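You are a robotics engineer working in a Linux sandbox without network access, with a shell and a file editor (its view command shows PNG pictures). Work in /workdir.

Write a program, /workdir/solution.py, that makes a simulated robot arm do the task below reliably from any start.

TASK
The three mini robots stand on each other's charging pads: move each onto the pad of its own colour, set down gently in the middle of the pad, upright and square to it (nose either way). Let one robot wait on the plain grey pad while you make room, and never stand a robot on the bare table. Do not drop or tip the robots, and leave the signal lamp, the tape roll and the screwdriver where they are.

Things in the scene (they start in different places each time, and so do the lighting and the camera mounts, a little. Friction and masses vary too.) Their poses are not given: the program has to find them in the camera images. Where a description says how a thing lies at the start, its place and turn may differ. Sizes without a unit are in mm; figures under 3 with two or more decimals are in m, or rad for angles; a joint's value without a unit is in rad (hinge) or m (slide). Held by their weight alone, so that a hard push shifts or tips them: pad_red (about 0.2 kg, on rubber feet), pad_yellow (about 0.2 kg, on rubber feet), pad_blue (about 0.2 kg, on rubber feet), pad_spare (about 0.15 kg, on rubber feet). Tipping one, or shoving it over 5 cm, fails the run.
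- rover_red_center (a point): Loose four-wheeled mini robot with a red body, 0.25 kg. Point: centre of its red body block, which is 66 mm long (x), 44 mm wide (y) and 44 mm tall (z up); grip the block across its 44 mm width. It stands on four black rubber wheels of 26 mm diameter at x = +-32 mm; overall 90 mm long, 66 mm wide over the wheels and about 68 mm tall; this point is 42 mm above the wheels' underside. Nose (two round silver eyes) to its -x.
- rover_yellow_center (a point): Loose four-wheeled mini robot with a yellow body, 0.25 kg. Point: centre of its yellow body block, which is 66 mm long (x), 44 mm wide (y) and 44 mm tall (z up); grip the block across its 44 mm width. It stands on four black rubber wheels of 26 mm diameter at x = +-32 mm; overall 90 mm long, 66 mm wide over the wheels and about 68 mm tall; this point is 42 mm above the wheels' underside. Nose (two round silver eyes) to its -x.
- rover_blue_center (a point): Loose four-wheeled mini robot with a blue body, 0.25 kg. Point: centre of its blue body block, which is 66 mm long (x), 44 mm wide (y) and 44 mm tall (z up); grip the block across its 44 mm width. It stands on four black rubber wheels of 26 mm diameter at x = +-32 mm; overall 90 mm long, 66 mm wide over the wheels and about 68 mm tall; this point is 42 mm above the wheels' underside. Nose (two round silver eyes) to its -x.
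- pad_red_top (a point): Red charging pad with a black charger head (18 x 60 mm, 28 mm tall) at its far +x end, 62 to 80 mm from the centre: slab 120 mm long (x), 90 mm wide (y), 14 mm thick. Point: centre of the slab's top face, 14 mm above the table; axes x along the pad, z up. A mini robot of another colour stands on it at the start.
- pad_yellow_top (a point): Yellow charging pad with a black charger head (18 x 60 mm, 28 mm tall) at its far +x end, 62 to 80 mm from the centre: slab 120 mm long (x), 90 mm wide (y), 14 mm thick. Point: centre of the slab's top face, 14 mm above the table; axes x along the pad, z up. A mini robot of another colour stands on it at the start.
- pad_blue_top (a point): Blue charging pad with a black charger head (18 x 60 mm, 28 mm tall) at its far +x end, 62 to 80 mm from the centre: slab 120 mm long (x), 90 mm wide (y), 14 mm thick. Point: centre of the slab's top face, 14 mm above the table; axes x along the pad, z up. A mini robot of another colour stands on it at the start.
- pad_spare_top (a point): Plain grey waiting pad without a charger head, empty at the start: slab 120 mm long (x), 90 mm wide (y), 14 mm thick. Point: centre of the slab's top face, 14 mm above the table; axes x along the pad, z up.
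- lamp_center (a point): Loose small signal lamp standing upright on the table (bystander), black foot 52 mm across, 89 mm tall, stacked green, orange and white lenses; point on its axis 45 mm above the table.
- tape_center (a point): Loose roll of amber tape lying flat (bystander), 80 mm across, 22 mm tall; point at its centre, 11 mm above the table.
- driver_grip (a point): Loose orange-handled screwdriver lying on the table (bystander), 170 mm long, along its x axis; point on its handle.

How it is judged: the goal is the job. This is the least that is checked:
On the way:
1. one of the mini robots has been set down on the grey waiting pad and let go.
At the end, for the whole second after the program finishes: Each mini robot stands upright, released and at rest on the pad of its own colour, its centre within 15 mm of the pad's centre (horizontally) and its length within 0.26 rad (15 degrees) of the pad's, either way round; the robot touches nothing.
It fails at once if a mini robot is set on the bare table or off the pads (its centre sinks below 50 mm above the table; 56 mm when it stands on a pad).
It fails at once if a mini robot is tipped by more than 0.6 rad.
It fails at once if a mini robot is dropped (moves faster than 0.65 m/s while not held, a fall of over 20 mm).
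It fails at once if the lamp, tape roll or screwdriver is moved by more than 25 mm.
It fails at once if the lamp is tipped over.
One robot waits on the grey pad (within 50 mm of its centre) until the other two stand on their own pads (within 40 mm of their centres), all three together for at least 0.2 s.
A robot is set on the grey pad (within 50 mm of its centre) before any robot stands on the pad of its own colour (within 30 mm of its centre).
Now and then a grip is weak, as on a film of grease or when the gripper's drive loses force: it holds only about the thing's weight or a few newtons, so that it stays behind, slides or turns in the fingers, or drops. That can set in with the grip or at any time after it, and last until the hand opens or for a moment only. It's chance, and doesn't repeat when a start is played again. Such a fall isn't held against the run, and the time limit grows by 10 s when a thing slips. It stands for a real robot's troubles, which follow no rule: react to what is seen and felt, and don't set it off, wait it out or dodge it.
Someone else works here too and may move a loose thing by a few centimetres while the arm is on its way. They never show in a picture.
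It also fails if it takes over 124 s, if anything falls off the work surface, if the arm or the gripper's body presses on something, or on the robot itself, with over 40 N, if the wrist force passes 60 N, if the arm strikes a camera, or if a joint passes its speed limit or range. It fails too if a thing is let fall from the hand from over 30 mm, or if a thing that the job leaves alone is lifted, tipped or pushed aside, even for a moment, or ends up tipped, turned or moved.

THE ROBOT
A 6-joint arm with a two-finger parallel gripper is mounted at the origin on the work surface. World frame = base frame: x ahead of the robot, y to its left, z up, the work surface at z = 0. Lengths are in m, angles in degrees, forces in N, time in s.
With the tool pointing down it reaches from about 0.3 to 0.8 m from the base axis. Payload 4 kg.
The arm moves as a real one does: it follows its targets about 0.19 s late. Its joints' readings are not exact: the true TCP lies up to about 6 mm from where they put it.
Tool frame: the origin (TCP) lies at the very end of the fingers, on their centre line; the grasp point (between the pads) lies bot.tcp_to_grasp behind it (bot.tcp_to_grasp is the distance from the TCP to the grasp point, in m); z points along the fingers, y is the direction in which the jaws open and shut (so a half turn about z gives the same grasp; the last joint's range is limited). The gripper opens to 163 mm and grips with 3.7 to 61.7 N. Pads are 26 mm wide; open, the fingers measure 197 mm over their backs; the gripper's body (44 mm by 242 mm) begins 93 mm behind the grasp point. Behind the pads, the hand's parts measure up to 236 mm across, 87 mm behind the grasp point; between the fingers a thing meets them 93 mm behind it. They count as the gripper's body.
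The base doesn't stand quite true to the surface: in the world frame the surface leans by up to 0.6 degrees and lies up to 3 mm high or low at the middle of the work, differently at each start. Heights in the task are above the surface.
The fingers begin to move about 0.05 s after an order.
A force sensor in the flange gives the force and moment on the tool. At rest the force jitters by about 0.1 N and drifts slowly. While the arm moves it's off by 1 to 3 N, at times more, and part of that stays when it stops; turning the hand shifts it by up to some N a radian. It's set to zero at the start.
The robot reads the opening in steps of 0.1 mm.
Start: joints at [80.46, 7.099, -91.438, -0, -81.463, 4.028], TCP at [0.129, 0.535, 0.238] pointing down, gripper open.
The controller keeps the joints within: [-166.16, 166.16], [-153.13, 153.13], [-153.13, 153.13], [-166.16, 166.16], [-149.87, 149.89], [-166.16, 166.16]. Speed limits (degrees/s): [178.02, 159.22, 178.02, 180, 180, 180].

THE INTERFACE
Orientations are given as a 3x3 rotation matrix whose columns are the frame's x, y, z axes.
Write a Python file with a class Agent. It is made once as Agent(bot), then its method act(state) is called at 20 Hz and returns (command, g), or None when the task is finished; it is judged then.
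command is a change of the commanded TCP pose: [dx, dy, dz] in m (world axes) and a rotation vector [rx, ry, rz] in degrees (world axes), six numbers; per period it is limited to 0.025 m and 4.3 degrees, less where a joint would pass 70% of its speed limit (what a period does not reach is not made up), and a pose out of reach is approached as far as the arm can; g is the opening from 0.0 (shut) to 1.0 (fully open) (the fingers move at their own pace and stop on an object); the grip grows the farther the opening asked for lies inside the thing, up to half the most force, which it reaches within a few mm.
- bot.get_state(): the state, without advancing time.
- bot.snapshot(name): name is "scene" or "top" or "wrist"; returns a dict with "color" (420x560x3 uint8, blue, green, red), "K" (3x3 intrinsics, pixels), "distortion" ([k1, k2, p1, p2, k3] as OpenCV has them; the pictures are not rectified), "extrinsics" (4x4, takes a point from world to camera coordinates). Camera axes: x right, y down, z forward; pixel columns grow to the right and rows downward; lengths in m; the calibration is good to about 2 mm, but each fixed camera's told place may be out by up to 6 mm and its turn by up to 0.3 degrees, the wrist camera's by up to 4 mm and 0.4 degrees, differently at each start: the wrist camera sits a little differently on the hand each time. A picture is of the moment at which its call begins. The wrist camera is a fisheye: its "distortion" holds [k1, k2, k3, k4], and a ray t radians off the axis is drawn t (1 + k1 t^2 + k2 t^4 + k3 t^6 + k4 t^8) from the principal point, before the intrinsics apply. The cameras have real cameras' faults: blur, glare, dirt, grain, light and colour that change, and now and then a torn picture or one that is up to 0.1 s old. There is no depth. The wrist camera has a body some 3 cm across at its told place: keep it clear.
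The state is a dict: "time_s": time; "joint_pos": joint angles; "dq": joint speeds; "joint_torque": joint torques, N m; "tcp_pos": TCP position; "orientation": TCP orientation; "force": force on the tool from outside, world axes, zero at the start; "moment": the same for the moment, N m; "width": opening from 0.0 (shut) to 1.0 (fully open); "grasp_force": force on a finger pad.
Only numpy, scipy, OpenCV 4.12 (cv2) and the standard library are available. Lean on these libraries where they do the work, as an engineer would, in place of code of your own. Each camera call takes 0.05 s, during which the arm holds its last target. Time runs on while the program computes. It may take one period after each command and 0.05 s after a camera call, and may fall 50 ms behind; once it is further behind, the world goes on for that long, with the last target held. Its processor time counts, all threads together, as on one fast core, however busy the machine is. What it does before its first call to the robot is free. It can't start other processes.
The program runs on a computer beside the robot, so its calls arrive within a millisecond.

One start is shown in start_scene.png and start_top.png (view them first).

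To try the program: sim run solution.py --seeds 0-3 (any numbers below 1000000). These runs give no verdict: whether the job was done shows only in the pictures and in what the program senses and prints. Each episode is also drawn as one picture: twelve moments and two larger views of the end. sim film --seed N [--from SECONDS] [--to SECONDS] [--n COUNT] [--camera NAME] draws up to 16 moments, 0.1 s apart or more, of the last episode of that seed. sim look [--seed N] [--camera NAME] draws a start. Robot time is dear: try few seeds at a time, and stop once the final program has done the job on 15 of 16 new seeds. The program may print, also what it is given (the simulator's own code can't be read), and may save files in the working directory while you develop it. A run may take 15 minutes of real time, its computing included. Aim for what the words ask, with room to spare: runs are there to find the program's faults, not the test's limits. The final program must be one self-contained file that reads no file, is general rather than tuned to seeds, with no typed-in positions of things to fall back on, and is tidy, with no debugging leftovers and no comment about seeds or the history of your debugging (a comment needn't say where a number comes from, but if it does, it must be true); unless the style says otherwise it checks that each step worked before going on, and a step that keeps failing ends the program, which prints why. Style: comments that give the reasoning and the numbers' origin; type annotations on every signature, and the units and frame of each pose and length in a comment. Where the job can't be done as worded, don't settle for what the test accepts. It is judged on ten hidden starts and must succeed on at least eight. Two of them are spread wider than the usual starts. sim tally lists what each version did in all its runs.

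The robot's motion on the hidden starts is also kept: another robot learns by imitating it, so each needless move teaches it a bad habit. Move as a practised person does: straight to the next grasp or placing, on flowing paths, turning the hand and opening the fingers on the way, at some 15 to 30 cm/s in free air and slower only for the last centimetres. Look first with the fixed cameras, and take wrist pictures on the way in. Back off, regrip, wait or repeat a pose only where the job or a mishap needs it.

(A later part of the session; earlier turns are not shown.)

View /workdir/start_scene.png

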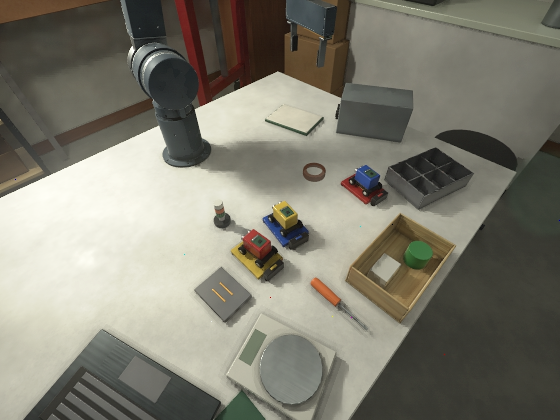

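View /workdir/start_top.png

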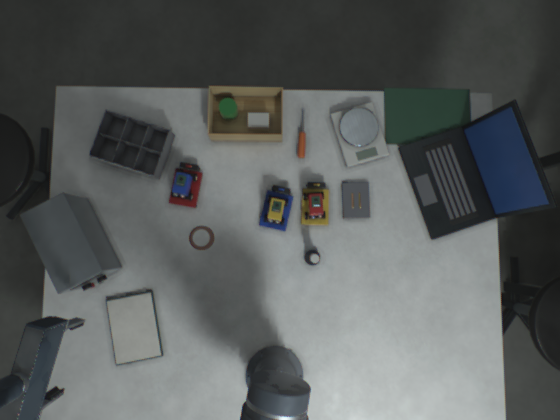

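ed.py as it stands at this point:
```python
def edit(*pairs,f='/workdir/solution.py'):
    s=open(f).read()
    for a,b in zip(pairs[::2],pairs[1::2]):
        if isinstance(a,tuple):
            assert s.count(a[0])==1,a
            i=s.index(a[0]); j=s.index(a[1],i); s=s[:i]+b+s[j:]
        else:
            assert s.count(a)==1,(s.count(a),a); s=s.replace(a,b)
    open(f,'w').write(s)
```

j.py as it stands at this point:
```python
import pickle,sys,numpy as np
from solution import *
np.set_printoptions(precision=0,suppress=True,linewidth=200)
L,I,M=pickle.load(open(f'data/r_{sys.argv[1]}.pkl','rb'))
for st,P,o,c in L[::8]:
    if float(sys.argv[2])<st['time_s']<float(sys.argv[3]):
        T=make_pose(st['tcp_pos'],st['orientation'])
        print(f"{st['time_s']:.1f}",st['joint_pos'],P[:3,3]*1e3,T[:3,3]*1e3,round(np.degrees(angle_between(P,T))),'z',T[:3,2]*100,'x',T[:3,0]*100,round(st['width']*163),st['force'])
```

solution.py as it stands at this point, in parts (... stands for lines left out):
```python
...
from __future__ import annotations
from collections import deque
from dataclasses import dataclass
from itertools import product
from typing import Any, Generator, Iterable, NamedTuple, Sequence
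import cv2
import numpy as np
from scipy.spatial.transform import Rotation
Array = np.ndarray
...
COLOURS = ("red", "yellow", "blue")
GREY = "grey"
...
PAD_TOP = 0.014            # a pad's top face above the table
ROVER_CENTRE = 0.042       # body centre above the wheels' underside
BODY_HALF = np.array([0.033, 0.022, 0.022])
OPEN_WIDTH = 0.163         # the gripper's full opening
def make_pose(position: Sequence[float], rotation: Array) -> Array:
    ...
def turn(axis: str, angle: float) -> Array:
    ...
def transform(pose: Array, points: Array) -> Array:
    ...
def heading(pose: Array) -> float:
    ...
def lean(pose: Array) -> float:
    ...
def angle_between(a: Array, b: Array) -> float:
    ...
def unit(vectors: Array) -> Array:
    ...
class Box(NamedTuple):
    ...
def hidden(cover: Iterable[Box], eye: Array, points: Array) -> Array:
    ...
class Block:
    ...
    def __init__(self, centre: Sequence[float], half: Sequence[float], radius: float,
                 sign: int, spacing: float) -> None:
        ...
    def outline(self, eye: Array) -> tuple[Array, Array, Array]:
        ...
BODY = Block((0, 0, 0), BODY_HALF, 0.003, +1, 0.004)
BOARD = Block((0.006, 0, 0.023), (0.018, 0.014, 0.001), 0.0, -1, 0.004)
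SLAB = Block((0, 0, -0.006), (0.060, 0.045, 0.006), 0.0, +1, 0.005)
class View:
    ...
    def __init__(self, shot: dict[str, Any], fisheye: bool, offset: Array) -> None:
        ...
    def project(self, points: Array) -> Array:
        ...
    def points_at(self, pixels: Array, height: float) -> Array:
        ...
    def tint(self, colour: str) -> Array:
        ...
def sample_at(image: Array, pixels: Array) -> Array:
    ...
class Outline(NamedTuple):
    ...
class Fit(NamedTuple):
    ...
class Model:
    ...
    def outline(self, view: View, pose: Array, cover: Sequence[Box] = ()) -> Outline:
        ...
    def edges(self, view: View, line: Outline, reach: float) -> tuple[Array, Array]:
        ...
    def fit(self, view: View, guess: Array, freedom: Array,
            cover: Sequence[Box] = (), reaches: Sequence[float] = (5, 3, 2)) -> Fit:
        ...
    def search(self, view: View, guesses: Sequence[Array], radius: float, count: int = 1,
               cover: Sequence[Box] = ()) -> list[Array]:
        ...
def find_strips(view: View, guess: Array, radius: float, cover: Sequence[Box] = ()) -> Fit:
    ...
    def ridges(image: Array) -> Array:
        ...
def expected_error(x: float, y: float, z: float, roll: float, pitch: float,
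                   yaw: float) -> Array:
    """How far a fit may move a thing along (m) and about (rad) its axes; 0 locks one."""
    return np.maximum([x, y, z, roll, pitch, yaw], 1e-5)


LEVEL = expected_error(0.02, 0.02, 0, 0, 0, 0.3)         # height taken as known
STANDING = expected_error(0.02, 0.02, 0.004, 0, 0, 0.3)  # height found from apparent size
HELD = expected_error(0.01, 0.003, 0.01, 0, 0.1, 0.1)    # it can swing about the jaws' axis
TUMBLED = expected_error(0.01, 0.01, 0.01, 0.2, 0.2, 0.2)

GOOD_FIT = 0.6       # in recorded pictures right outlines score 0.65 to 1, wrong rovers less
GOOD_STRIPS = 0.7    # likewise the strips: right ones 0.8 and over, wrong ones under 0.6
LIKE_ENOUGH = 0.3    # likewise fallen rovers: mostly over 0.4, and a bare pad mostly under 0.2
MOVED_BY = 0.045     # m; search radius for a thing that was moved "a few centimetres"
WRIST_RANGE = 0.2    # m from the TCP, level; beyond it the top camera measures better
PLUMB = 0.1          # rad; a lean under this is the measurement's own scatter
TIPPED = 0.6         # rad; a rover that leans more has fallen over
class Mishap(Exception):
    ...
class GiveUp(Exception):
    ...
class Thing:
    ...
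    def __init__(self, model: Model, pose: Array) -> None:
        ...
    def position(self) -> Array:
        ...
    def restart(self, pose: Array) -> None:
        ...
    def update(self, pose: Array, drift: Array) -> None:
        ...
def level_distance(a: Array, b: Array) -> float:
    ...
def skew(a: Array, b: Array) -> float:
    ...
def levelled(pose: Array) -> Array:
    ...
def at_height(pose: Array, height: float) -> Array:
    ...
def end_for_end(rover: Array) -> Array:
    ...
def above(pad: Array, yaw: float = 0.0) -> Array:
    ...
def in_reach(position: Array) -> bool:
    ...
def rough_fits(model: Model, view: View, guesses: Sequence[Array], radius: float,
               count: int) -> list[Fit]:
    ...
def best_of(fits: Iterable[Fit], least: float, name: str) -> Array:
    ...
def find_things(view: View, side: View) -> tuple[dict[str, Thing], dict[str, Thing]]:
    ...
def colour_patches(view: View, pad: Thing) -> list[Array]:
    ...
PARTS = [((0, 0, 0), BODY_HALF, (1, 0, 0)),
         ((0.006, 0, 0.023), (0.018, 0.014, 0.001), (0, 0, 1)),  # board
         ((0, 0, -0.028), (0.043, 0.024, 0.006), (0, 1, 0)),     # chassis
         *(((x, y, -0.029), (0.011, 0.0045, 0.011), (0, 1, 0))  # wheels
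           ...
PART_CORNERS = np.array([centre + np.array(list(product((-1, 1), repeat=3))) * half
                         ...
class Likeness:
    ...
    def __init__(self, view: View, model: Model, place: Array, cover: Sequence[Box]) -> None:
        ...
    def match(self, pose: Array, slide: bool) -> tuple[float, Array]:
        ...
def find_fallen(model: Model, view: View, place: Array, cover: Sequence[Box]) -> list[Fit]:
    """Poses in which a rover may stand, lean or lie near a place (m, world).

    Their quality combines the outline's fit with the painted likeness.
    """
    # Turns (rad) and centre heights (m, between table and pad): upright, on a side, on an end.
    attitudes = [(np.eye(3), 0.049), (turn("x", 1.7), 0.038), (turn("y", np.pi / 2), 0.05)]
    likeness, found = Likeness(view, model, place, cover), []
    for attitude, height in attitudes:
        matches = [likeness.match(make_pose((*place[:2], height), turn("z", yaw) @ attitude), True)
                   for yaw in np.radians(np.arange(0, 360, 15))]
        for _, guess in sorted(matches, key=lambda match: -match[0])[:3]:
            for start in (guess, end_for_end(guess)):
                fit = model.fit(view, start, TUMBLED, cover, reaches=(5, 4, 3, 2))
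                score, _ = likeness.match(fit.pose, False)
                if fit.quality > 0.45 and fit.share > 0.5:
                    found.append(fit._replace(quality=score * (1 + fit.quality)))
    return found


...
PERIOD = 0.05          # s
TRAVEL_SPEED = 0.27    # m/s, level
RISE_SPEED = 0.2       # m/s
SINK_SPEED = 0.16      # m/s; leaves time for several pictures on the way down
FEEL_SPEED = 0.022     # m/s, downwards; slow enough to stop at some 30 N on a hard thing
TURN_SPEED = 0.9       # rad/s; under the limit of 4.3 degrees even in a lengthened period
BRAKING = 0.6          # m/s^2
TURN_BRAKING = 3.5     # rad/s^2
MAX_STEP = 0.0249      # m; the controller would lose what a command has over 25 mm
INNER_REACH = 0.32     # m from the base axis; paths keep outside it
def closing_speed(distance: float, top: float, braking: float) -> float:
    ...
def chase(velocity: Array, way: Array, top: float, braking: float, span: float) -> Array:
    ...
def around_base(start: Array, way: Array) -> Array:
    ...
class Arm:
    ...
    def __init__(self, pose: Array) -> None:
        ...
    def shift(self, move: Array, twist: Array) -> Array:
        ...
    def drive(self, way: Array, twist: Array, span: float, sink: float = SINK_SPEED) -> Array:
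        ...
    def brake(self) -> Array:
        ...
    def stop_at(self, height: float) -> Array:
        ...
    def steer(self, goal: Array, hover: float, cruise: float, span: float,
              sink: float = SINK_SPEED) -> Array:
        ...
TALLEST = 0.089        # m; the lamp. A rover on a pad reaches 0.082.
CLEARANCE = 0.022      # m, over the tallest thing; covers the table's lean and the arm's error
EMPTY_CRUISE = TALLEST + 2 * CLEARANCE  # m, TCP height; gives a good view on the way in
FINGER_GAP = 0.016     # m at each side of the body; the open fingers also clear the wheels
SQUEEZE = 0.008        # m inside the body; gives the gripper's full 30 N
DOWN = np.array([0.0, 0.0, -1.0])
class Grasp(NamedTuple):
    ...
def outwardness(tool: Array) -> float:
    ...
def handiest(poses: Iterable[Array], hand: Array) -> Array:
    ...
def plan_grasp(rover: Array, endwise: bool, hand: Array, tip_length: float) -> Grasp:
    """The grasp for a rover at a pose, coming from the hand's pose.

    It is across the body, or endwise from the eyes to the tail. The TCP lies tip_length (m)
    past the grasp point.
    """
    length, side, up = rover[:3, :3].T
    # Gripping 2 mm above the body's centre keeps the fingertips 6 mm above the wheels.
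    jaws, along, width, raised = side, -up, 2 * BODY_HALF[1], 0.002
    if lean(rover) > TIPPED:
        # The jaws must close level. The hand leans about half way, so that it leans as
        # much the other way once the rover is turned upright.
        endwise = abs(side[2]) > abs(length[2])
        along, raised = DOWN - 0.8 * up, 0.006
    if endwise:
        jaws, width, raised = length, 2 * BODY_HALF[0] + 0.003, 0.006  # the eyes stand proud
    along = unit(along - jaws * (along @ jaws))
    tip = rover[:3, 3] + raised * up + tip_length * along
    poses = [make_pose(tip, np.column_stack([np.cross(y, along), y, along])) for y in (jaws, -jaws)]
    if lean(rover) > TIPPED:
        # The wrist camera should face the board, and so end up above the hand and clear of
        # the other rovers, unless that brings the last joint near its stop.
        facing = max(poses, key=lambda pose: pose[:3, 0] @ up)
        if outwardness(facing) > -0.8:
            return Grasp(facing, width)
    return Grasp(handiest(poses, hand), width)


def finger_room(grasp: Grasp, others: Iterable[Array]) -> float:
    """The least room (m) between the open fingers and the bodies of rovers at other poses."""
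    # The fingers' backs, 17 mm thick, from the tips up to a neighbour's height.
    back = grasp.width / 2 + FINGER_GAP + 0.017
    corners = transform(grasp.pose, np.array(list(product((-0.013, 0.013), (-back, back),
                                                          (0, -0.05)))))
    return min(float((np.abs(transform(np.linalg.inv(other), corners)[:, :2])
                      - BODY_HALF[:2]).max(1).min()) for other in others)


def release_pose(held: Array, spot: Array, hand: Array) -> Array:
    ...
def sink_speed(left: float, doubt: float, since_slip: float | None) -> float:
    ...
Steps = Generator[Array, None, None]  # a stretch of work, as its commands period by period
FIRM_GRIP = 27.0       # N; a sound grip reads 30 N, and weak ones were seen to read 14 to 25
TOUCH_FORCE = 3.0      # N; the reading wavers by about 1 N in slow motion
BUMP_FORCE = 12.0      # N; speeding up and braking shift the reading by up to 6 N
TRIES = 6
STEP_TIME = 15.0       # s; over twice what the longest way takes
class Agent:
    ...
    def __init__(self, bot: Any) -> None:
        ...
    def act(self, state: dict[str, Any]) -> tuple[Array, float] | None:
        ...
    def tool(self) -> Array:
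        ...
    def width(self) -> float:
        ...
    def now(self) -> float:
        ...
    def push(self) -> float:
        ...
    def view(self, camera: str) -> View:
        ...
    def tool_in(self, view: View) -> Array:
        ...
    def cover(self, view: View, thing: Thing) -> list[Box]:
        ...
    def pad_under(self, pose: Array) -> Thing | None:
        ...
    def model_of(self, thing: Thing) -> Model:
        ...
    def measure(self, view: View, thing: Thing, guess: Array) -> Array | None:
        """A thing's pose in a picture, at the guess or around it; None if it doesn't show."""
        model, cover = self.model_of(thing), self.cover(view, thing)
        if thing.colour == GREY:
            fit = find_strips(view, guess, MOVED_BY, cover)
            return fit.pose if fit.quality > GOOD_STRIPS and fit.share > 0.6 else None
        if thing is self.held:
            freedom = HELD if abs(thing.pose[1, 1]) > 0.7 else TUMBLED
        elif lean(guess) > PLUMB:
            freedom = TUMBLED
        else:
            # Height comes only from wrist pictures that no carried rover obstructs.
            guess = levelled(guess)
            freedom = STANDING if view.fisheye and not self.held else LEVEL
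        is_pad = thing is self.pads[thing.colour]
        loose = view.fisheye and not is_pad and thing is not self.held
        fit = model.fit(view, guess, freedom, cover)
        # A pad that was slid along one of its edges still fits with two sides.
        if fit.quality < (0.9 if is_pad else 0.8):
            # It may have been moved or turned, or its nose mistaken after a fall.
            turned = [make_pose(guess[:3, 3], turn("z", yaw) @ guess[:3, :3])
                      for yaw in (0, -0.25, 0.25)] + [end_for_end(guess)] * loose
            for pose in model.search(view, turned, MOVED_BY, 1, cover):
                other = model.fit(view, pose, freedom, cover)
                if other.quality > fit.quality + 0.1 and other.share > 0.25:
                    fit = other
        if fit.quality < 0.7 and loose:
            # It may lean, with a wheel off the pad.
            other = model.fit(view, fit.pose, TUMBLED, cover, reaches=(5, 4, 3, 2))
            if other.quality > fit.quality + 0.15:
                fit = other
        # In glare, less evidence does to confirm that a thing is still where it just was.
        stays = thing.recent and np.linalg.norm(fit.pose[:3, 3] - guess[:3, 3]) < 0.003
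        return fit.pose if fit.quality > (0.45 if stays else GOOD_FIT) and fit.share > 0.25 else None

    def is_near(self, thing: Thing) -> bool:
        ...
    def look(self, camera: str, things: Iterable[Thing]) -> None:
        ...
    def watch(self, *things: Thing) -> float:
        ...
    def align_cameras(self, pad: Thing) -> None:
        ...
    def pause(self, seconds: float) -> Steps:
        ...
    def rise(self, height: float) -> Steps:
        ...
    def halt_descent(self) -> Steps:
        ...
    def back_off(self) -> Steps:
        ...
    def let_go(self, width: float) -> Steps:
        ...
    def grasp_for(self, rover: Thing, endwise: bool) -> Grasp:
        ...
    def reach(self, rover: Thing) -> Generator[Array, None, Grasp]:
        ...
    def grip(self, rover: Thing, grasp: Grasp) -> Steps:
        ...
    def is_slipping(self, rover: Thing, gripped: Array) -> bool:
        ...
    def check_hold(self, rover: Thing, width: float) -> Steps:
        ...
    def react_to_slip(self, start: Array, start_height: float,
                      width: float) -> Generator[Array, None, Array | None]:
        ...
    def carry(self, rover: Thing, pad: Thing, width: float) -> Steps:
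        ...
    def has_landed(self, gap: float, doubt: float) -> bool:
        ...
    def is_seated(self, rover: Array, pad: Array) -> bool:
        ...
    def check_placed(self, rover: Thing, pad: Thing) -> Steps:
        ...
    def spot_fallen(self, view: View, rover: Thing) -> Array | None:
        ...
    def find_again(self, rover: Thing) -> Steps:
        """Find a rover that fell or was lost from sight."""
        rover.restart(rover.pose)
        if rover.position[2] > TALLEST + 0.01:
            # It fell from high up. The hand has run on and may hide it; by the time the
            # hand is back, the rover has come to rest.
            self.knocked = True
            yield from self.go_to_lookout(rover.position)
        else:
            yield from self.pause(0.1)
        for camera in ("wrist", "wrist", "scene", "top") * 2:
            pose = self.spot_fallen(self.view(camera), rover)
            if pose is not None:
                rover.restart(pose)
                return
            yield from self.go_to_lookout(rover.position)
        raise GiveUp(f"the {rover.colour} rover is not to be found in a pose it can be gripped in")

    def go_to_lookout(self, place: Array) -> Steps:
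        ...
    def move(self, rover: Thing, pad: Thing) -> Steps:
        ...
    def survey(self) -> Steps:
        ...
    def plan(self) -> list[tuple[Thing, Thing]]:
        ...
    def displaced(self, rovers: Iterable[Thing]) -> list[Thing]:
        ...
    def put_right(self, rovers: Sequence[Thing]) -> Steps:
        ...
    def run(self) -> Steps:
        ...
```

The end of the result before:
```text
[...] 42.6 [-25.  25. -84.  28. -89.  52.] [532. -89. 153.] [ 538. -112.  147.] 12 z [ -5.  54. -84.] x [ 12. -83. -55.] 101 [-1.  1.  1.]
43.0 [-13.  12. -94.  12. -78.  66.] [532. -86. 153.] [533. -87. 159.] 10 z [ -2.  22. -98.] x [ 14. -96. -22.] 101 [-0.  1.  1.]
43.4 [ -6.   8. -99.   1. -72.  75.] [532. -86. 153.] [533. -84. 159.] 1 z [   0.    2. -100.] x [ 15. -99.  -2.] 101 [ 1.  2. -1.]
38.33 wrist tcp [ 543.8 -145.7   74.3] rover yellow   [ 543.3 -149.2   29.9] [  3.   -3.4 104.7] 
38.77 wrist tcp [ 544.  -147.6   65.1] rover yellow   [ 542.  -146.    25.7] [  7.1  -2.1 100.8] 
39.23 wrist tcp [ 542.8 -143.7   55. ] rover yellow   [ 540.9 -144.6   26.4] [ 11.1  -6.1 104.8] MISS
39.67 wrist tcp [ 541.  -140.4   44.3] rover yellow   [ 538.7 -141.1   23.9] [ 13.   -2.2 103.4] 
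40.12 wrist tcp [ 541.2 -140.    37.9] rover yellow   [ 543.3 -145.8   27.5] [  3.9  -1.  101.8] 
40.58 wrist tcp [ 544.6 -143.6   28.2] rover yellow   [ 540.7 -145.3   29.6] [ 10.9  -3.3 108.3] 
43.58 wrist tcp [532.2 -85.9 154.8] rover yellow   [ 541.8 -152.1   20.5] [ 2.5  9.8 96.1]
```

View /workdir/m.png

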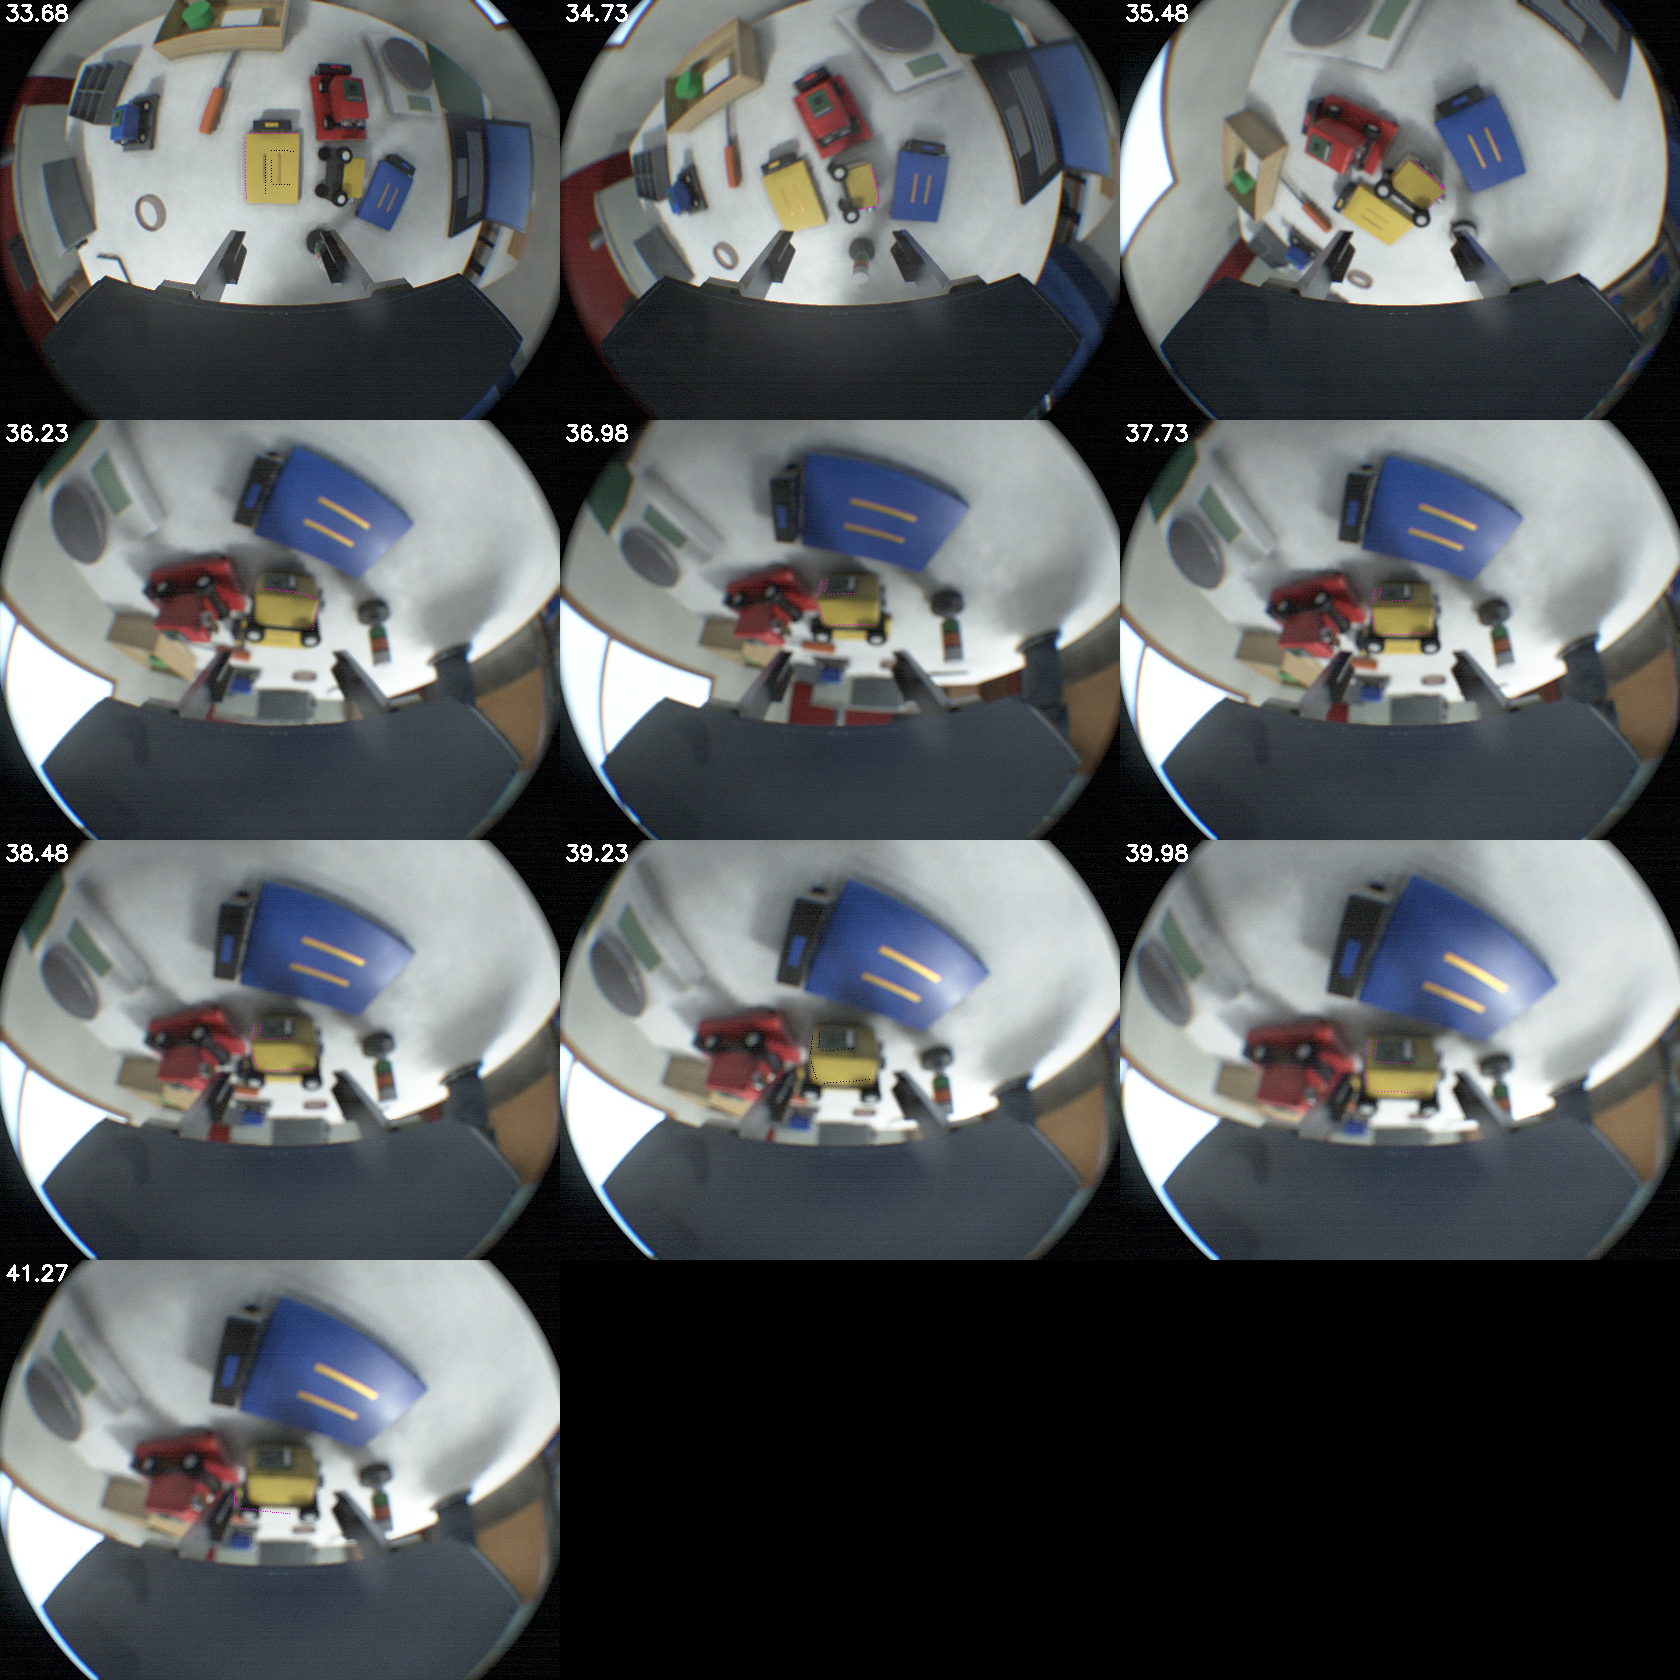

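```bash
cd /workdir; python3 - <<'E'
from ed import edit
edit("                if fit.quality > 0.45 and fit.share > 0.5:\n","""                near = np.linalg.norm(fit.pose[:3, 3] - place) < 0.08 and in_reach(fit.pose[:3, 3])
                if near and fit.quality > 0.45 and fit.share > 0.5:
""",
"TUMBLED = expected_error(0.01, 0.01, 0.01, 0.2, 0.2, 0.2)\n","TUMBLED = expected_error(0.01, 0.01, 0.01, 0.2, 0.2, 0.2)\nLYING = expected_error(0.01, 0.01, 0.01, 0, 0, 0)        # its turn is seen best from above\n",
'''        elif lean(guess) > PLUMB:
            freedom = TUMBLED
''','''        elif lean(guess) > PLUMB:
            freedom = LYING if lean(guess) > TIPPED else TUMBLED
''',
'''            turned = [make_pose(guess[:3, 3], turn("z", yaw) @ guess[:3, :3])
                      for yaw in (0, -0.25, 0.25)] + [end_for_end(guess)] * loose
''','''            turned = [make_pose(guess[:3, 3], turn("z", yaw) @ guess[:3, :3])
                      for yaw in ((0,) if freedom is LYING else (0, -0.25, 0.25))]
            turned += [end_for_end(guess)] if loose else []
''',
"                if other.quality > fit.quality + 0.1 and other.share > 0.25:\n","""                near = np.linalg.norm(other.pose[:3, 3] - guess[:3, 3]) < 2 * MOVED_BY
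                if near and other.quality > fit.quality + 0.1 and other.share > 0.25:
""",
"        if fit.quality < 0.7 and loose:","        if fit.quality < 0.7 and loose and freedom is STANDING:",
('    poses = [make_pose(tip, np.column','def finger_room'),'''    tip[2] = max(tip[2], 0.031)  # m; even leaning fingers then clear a pad's edge
    poses = [make_pose(tip, np.column_stack([np.cross(y, along), y, along])) for y in (jaws, -jaws)]
    if lean(rover) > TIPPED:
        # Held endwise, the rover is set down with the hand leaning sideways and the wrist
        # camera on top, clear of the others. Held across, the hand must then point towards
        # the base, or the elbow would fold to its stop.
        fitting = max(poses, key=lambda pose: pose[:3, 0] @ (up if endwise else -up))
        if outwardness(fitting) > -0.8:  # else the last joint would be near its stop
            return Grasp(fitting, width)
    return Grasp(handiest(poses, hand), width)


''',
('        for camera in ("wrist", "wrist", "scene", "top") * 2:','        raise GiveUp(f"the {rover.colour} rover is not'),'''        # The fixed cameras only tell where to look: a grasp needs the wrist camera's pose.
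        for camera in ("wrist", "wrist", "scene", "wrist", "top", "wrist") * 2:
            pose = self.spot_fallen(self.view(camera), rover)
            if pose is not None:
                rover.restart(pose)
                if camera == "wrist":
                    return
            yield from self.go_to_lookout(rover.position)
''')
E
cat solution.py dbg.txt drop.txt > devdrop.py; sim run devdrop.py --seeds 11-14 | grep -v "drawn\|printed\|hold is weak\|slipped out"
```

```text
seed 11: ran (57.47 s, 2.47 s of it while the program computed)
  peaks (forces smoothed over 0.04 s; joint_speed as a share of its limit): {'wrist_N': 7.67, 'joint_speed': 0.43}
    7.0 FORCED DROP [509. 138. 146.]
    8.3 found [478. 119.  46.] [ 8.  3. 15.] wrist
    endwise
    16.3 yellow on grey: [1.7 0. ] skew 0.1 gap -0.3/4 v 7 push 5 max 7 seen 0.01 side True
    21.1 FORCED DROP [576. -36. 147.]
    22.6 found [612. -76.  48.] [ -0. -12.  -2.] wrist
    29.3 blue on blue: [0.9 0.4] skew 0.2 gap 1.9/3 v 12 push 4 max 10
    32.7 FORCED DROP [ 536. -217.  144.]
    34.2 found [ 488. -145.   42.] [-4.  7. -2.] wrist
    41.5 red on red: [-1.4  0.1] skew 0.4 gap 0.1/3 v 9 push 4 max 10
    46.5 FORCED DROP [ 533. -211.  145.]
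    47.9 found [ 547. -237.   46.] [-25.   4. -17.] wrist
    54.7 yellow on yellow: [1.1 0.9] skew 0.3 gap 2.8/3 v 11 push 3 max 13
    Done: each rover stands on its own pad.
    id 518e1d t 55.65
seed 12: ran (59.67 s, 2.42 s of it while the program computed)
  peaks (forces smoothed over 0.04 s; joint_speed as a share of its limit): {'wrist_N': 28.19, 'joint_speed': 0.51}
    5.1 FORCED DROP [500.  25. 149.]
    6.5 found [531.  30.  54.] [-22.   2. -15.] wrist
    12.8 blue on grey: [1.4 0.3] skew 0.0 gap 4.2/4 v 10 push 11 max 18 seen 0.01 side True
    16.1 FORCED DROP [440.   6. 153.]
    17.5 found [427.  50.  54.] [-38.   3.  17.] wrist
    24.2 red on red: [-0.7  0.7] skew 0.9 gap 0.3/3 v 9 push 8 max 12
    27.9 FORCED DROP [520.  71. 155.]
    29.5 found [602. 119.  25.] [28. -8. -6.] wrist
    32.9 found [591.  97.  54.] [-112.   86.  127.] wrist
    32.9 s, yellow rover: the hand met something on the way down.
    39.7 s, yellow rover: the hold weakened before the lift.
    Giving up: the yellow pad can't be reached.
    id c0f3ff t 58.0083
seed 13: ran (43.45 s, 1.55 s of it while the program computed)
  peaks (forces smoothed over 0.04 s; joint_speed as a share of its limit): {'wrist_N': 10.21, 'joint_speed': 0.48}; upsets: ['pad_spare was moved 32 mm at 6.3 s']
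    6.8 FORCED DROP [518. 204. 150.]
    8.1 found [493. 260.  54.] [-3.  3. 15.] wrist
    endwise
    15.1 red on grey: [1.8 0.1] skew 0.4 gap 5.5/3 v 20 push 8 max 14 seen 0.01 side True
    18.9 FORCED DROP [510.  38. 151.]
    20.4 found [497.  -8.  52.] [-41. -12.   1.] wrist
    26.7 yellow on yellow: [-2.8  4.9] skew 2.1 gap 1.2/3 v 10 push 10 max 19
    Giving up: the blue rover can't be reached.
    id f72a83 t 41.7917
seed 14: ran (30.87 s, 3.62 s of it while the program computed)
  peaks (forces smoothed over 0.04 s; joint_speed as a share of its limit): {'wrist_N': 23.26, 'joint_speed': 0.48}
    6.2 FORCED DROP [647. -15. 153.]
    7.8 found [657. -14.  33.] [ 3. -3. 99.] wrist
    13.2 found [655. -11.  34.] [  8.   2. 108.] wrist
    13.2 s, blue rover: the hand met something on the way down.
    16.5 found [652.   9.  37.] [-131.  -15.   16.] wrist
    16.5 s, blue rover: the hand met something on the way down.
    19.9 found [657. -17.  27.] [-1.  3. 96.] wrist
    19.9 s, blue rover: it was not where it was expected.
    24.6 found [656. -11.  34.] [  4.  -1. 107.] wrist
    24.6 s, blue rover: the hand met something on the way down.
    28.1 found [653.   3.  33.] [-154.   -9.   40.] wrist
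    28.1 s, blue rover: the hand met something on the way down.
    Giving up: 6 tries to move the blue rover failed.
    id c45512 t 29.3667
4 run
```

```bash
cd /workdir; python3 j.py f72a83 26 32; python3 an.py f72a83 m 26.6 30 | head -30; python3 j.py c0f3ff 42 50; python3 an.py f72a83 i 26.7 30
```

View /workdir/m.png

```text
26.3 [  -5.   14. -106.   -0.  -60.   13.] [530. -95.  53.] [528. -90.  56.] 1 z [   1.   -1. -100.] x [ 95. -32.   1.] 44 [ 6.  3. -2.]
26.7 [  -5.   14. -106.   -0.  -59.   13.] [530. -95.  52.] [529. -90.  52.] 1 z [   1.   -1. -100.] x [ 95. -32.   1.] 48 [6. 4. 1.]
27.1 [  -5.   13. -105.   -0.  -61.   13.] [ 520. -105.  110.] [524. -89.  65.] 4 z [  -0.   -1. -100.] x [ 95. -32.   0.] 76 [ 5.  4. -0.]
27.5 [ -10.    5. -107.   -0.  -67.    4.] [ 439. -185.  133.] [ 494. -128.  125.] 2 z [   2.   -1. -100.] x [ 97. -25.   2.] 76 [ 7.  3. -0.]
28.1 [ -26.   -4. -116.   -0.  -67.  -12.] [ 370. -253.   94.] [ 389. -230.  125.] 1 z [   2.   -1. -100.] x [ 97. -23.   2.] 76 [ 4.  3. -0.]
28.7 [ -29.    0. -121.   -0.  -58.  -14.] [ 370. -254.   51.] [ 367. -248.   53.] 2 z [   1.   -0. -100.] x [ 97. -26.   1.] 76 [ 6.  3. -1.]
29.3 [ -29.    1. -121.   -0.  -58.  -14.] [ 370. -254.   51.] [ 368. -248.   49.] 1 z [   1.   -1. -100.] x [ 97. -25.   1.] 76 [ 6.  3. -0.]
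29.9 [ -29.    1. -121.   -0.  -58.  -14.] [ 370. -254.   51.] [ 368. -248.   48.] 2 z [   1.   -1. -100.] x [ 97. -25.   1.] 76 [ 6.  3. -1.]
30.5 [ -29.    1. -121.   -0.  -58.  -14.] [ 370. -254.   51.] [ 368. -248.   48.] 1 z [   1.   -1. -100.] x [ 97. -25.   1.] 76 [ 6.  4. -1.]
31.1 [ -29.    1. -121.   -0.  -58.  -14.] [ 370. -254.   51.] [ 368. -248.   48.] 1 z [   1.   -1. -100.] x [ 97. -25.   1.] 76 [ 6.  3. -1.]
31.7 [ -29.    1. -121.   -0.  -58.  -14.] [ 370. -254.   51.] [ 368. -248.   48.] 1 z [   1.   -1. -100.] x [ 97. -25.   1.] 76 [ 6.  3. -0.]
26.74 wrist tcp [528.9 -89.9  51.1] rover yellow   [528.2 -93.   59.9] [-18.9  -0.    0. ] 
27.54 wrist tcp [ 494.  -127.7  125.5] rover blue   [ 368.8 -255.2   58.3] [-11.9  -0.    0. ] 
27.54 wrist tcp [ 494.  -127.7  125.5] pad red   [ 366.5 -250.6   15. ] [-14.1   0.    0. ] 
27.69 wrist tcp [ 465.1 -155.6  131.7] rover blue   [ 369.3 -254.5   59.3] [-11.8  -0.   -0. ] 
27.69 wrist tcp [ 465.1 -155.6  131.7] pad red   [ 367.1 -256.9   11.6] [-9.2 -0.  -0. ] 
27.84 wrist tcp [ 436.8 -184.   133.3] rover blue   [ 369.4 -254.4   59.3] [-13.   0.   0.] 
27.84 wrist tcp [ 436.8 -184.   133.3] pad red   [ 369.8 -257.    11.5] [-8.5 -0.  -0. ] 
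27.99 wrist tcp [ 409.9 -210.5  133.2] rover blue   [ 368.5 -254.8   56.8] [-12.9   0.   -0. ] 
27.99 wrist tcp [ 409.9 -210.5  133.2] pad red   [ 372.3 -256.1   14.6] [-8.5 -0.  -0. ] 
28.14 wrist tcp [ 389.4 -230.4  124.5] rover blue   [ 368.8 -254.3   57.8] [-13.3   0.   -0. ] 
28.14 wrist tcp [ 389.4 -230.4  124.5] pad red   [ 372.9 -256.2   14.9] [-8.3 -0.  -0. ] 
28.29 wrist tcp [ 376.6 -242.5  110.1] rover blue   [ 369.4 -254.    59.3] [-13.8   0.   -0. ] 
28.29 wrist tcp [ 376.6 -242.5  110.1] pad red   [ 373.4 -256.1   15.7] [-8.2 -0.   0. ] 
28.44 wrist tcp [ 370.4 -247.5   89.1] rover blue   [ 369.4 -253.9   59.7] [-13.5   0.   -0. ] 
28.44 wrist tcp [ 370.4 -247.5   89.1] pad red   [ 373.6 -256.    16. ] [-8. -0.  0.] 
28.59 wrist tcp [ 367.3 -248.    66.3] rover blue   [ 369.6 -253.8   60.2] [-13.3   0.   -0. ] 
28.59 wrist tcp [ 367.3 -248.    66.3] pad red   [ 373.9 -255.9   16.3] [-8.2 -0.   0. ] 
28.74 wrist tcp [ 366.9 -247.9   53.1] rover blue   [ 369.7 -253.8   60.4] [-13.4   0.   -0. ] 
28.74 wrist tcp [ 366.9 -247.9   53.1] pad red   [ 373.8 -255.8   16.4] [-8.3 -0.   0. ] 
28.89 wrist tcp [ 367.7 -248.3   49.5] rover blue   [ 369.6 -253.7   60.2] [-13.4   0.   -0. ] 
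28.89 wrist tcp [ 367.7 -248.3   49.5] pad red   [ 373.9 -255.8   16.5] [-8.2 -0.   0. ] 
29.04 wrist tcp [ 368.2 -248.6   49.4] rover blue   [ 369.5 -253.7   60.1] [-13.5   0.   -0. ] 
29.04 wrist tcp [ 368.2 -248.6   49.4] pad red   [ 373.8 -255.7   16.3] [-8.3 -0.   0. ] 
29.19 wrist tcp [ 368.1 -248.6   49.2] rover blue   [ 369.5 -253.7   60.2] [-13.4   0.   -0. ] 
29.19 wrist tcp [ 368.1 -248.6   49.2] pad red   [ 374.  -255.7   16.4] [-8.3 -0.   0. ] 
29.34 wrist tcp [ 367.8 -248.4   48.7] rover blue   [ 369.6 -253.7   60.2] [-13.5   0.   -0. ] 
29.34 wrist tcp [ 367.8 -248.4   48.7] pad red   [ 373.7 -255.7   16.3] [-8.3 -0.   0. ] 
29.49 wrist tcp [ 367.6 -248.3   48.5] rover blue   [ 369.5 -253.7   60.2] [-13.5   0.   -0. ] 
29.49 wrist tcp [ 367.6 -248.3   48.5] pad red   [ 373.8 -255.7   16.2] [-8.2 -0.   0. ] 
29.64 wrist tcp [ 367.6 -248.3   48.5] rover blue   [ 369.6 -253.7   60.2] [-13.5   0.   -0. ] 
42.3 [  35.   22. -112.  -54.  -58.  129.] [594. 102.  59.] [594. 102.  65.] 0 z [ 42. -55. -72.] x [ 34. -64.  69.] 76 [ 2.  2. -0.]
42.8 [  34.   23. -112.  -55.  -58.  130.] [594. 102.  57.] [594. 102.  56.] 0 z [ 42. -55. -72.] x [ 35. -64.  69.] 55 [3. 1. 0.]
43.4 [  34.   18. -111.  -52.  -61.  124.] [579.  75. 150.] [593.  99. 105.] 9 z [ 42. -55. -72.] x [ 35. -64.  69.] 45 [ 4.  1. -3.]
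44.0 [  19.    2. -112.  -26.  -63.   80.] [497. -65. 160.] [542.  11. 160.] 17 z [ 21. -34. -91.] x [ 60. -69.  40.] 45 [ 4.  2. -3.]
44.6 [  -6.    7. -102.   -6.  -80.   34.] [ 439. -161.  160.] [ 466. -117.  160.] 19 z [-15.  -8. -98.] x [ 78. -62.  -7.] 45 [ 2.  2. -3.]
45.2 [ -13.   32.  -81.   -1. -101.   12.] [ 433. -163.   93.] [ 445. -150.  119.] 19 z [-55.  12. -82.] x [ 73. -40. -55.] 45 [ 1.  2. -1.]
45.8 [ -14.   56.  -63.   -0. -119.    2.] [ 425. -161.   66.] [ 439. -148.   75.] 6 z [-81.  20. -55.] x [ 52. -17. -84.] 45 [ 1.  2. -2.]
46.4 [ -16.   60.  -59.    3. -122.    5.] [ 428. -157.   83.] [ 437. -145.   66.] 4 z [-82.  28. -49.] x [ 45. -19. -87.] 45 [-0.  0. 12.]
46.8 [ -16.   58.  -59.    4. -124.    6.] [ 428. -158.   92.] [ 439. -143.   92.] 4 z [-82.  30. -49.] x [ 45. -20. -87.] 45 [ 1.  3. -2.]
47.3 [ -16.   60.  -58.    4. -124.    6.] [ 428. -157.   69.] [ 435. -144.   72.] 4 z [-83.  30. -47.] x [ 43. -18. -88.] 45 [ 1.  3. -2.]
47.9 [ -17.   61.  -58.    6. -124.    8.] [ 427. -154.   88.] [ 437. -140.   67.] 4 z [-82.  33. -46.] x [ 41. -20. -89.] 45 [-0.  3. -2.]
48.3 [ -17.   59.  -58.    7. -126.    8.] [ 427. -154.   92.] [ 437. -139.   93.] 4 z [-82.  35. -46.] x [ 41. -21. -89.] 45 [ 1.  3. -1.]
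48.9 [ -17.   59.  -59.    6. -123.    8.] [ 428. -155.   69.] [ 436. -141.   71.] 3 z [-81.  34. -48.] x [ 43. -21. -88.] 45 [ 1.  3. -1.]
49.4 [ -17.   60.  -59.    6. -123.    8.] [ 426. -153.   83.] [ 436. -139.   66.] 3 z [-81.  34. -47.] x [ 42. -21. -88.] 45 [ 2. -0. 12.]
49.8 [ -17.   58.  -59.    7. -124.    8.] [ 426. -153.   96.] [ 436. -139.   91.] 4 z [-81.  35. -48.] x [ 43. -22. -88.] 45 [ 1.  3. -1.]
```

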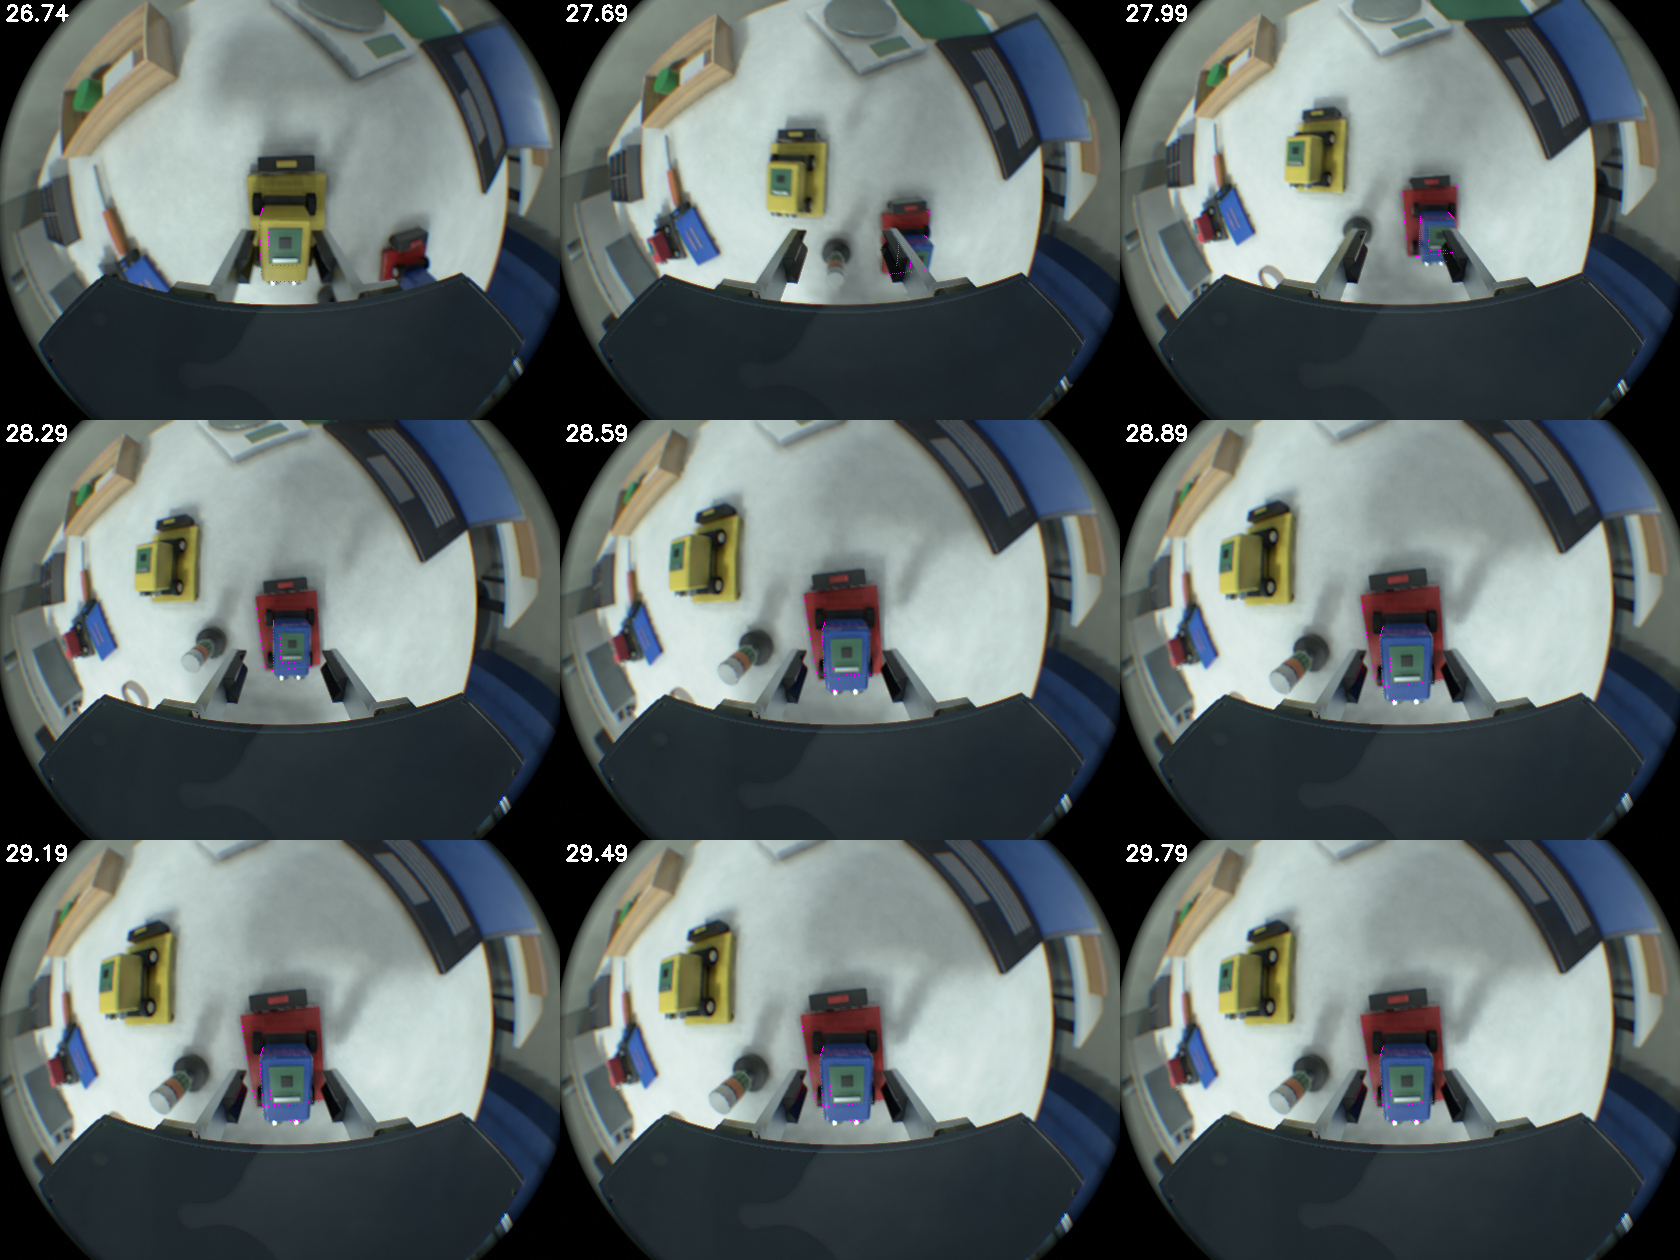

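```bash
cd /workdir; python3 - <<'E'
from solution import *
import pickle,glob
np.set_printoptions(precision=2,suppress=True,linewidth=200)
lim=np.array([178.02,159.22,178.02,180,180,180])
for f in sorted(glob.glob('data/r_*')):
    L=pickle.load(open(f,'rb'))[0]
    t=np.array([l[0]['time_s'] for l in L]);q=np.array([l[0]['joint_pos'] for l in L])
    v=np.abs(q[2:]-q[:-2])/(t[2:]-t[:-2])[:,None]/lim
    e=[(round(np.linalg.norm(L[i-1][1][:2,3]-L[i][0]['tcp_pos'][:2])*1e3,1),round(np.degrees(angle_between(L[i-1][1],make_pose((0,0,0),L[i][0]['orientation']))),1)) for i in range(1,len(L)) if L[i][0]['grasp_force']>20>=L[i-1][0]['grasp_force']]
    print(f[7:13],v.max(0),t[v.argmax(0)],np.array(e).max(0))
E
```

```text
0cdda3 [0.21 0.19 0.18 0.   0.13 0.41] [22.88 19.88  8.23 13.43 16.23 16.63] [0.7 0.2]
0e61fc [0.21 0.22 0.23 0.   0.12 0.31] [ 2.55 13.75 13.75 25.55 21.3  13.6 ] [0.5 0.1]
491138 [0.2  0.24 0.27 0.   0.12 0.18] [ 2.09  4.84  4.84 25.89  4.24 11.64] [0.6 0.1]
518e1d [0.2  0.3  0.39 0.21 0.32 0.39] [ 2.26 34.77 27.81 14.32 27.76  9.02] [1.6 0.3]
5249de [0.21 0.33 0.3  0.06 0.12 0.21] [24.59 21.69 21.69 21.74 21.69 17.89] [0.6 0.1]
6469d9 [0.18 0.23 0.24 0.   0.12 0.37] [26.72 17.22 17.22 28.07 19.42 10.07] [0.6 0.1]
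727c21 [0.19 0.24 0.24 0.   0.12 0.4 ] [ 8.19  5.34  5.34 19.79 22.94 15.04] [0.6 0.1]
85c3da [0.21 0.17 0.14 0.   0.13 0.44] [ 6.26 23.06 10.61 20.96 25.11 25.56] [0.5 0.1]
878e60 [0.19 0.16 0.15 0.   0.12 0.25] [23.48  2.98 24.68 25.68 22.57  8.88] [0.8 0.2]
9d350f [0.17 0.15 0.16 0.   0.11 0.38] [ 1.94  8.89  6.54 28.99  4.14 20.89] [1.  0.1]
c0629c [0.17 0.22 0.22 0.   0.12 0.18] [ 1.77 24.22 24.27 18.82 15.97 24.07] [1.4 0.2]
c0f3ff [0.25 0.32 0.24 0.27 0.23 0.47] [44.21 45.01 25.19 43.66 44.66 43.96] [0.8 0.2]
c4403f [0.27 0.21 0.22 0.   0.12 0.29] [ 3.12  3.92 17.32 26.07  5.78 19.32] [0.7 0.1]
c45512 [0.2  0.32 0.46 0.16 0.23 0.32] [ 2.17 20.79 20.84 21.44 20.84 21.44] [0.7 0.2]
c77b57 [0.2  0.2  0.22 0.   0.11 0.2 ] [20.37 12.82 12.82 14.77 12.27 20.37] [0.8 0.1]
cec5f8 [0.21 0.22 0.23 0.   0.12 0.41] [ 2.22  5.02  5.12 18.72  4.42 14.47] [0.6 0.1]
dd3738 [0.21 0.32 0.3  0.21 0.25 0.42] [ 2.46 17.87 17.87 19.27 13.37 22.62] [1.5 0.7]
f72a83 [0.22 0.18 0.18 0.22 0.18 0.44] [ 2.51  3.46 25.39 13.67 21.14 25.34] [0.7 0.3]
```

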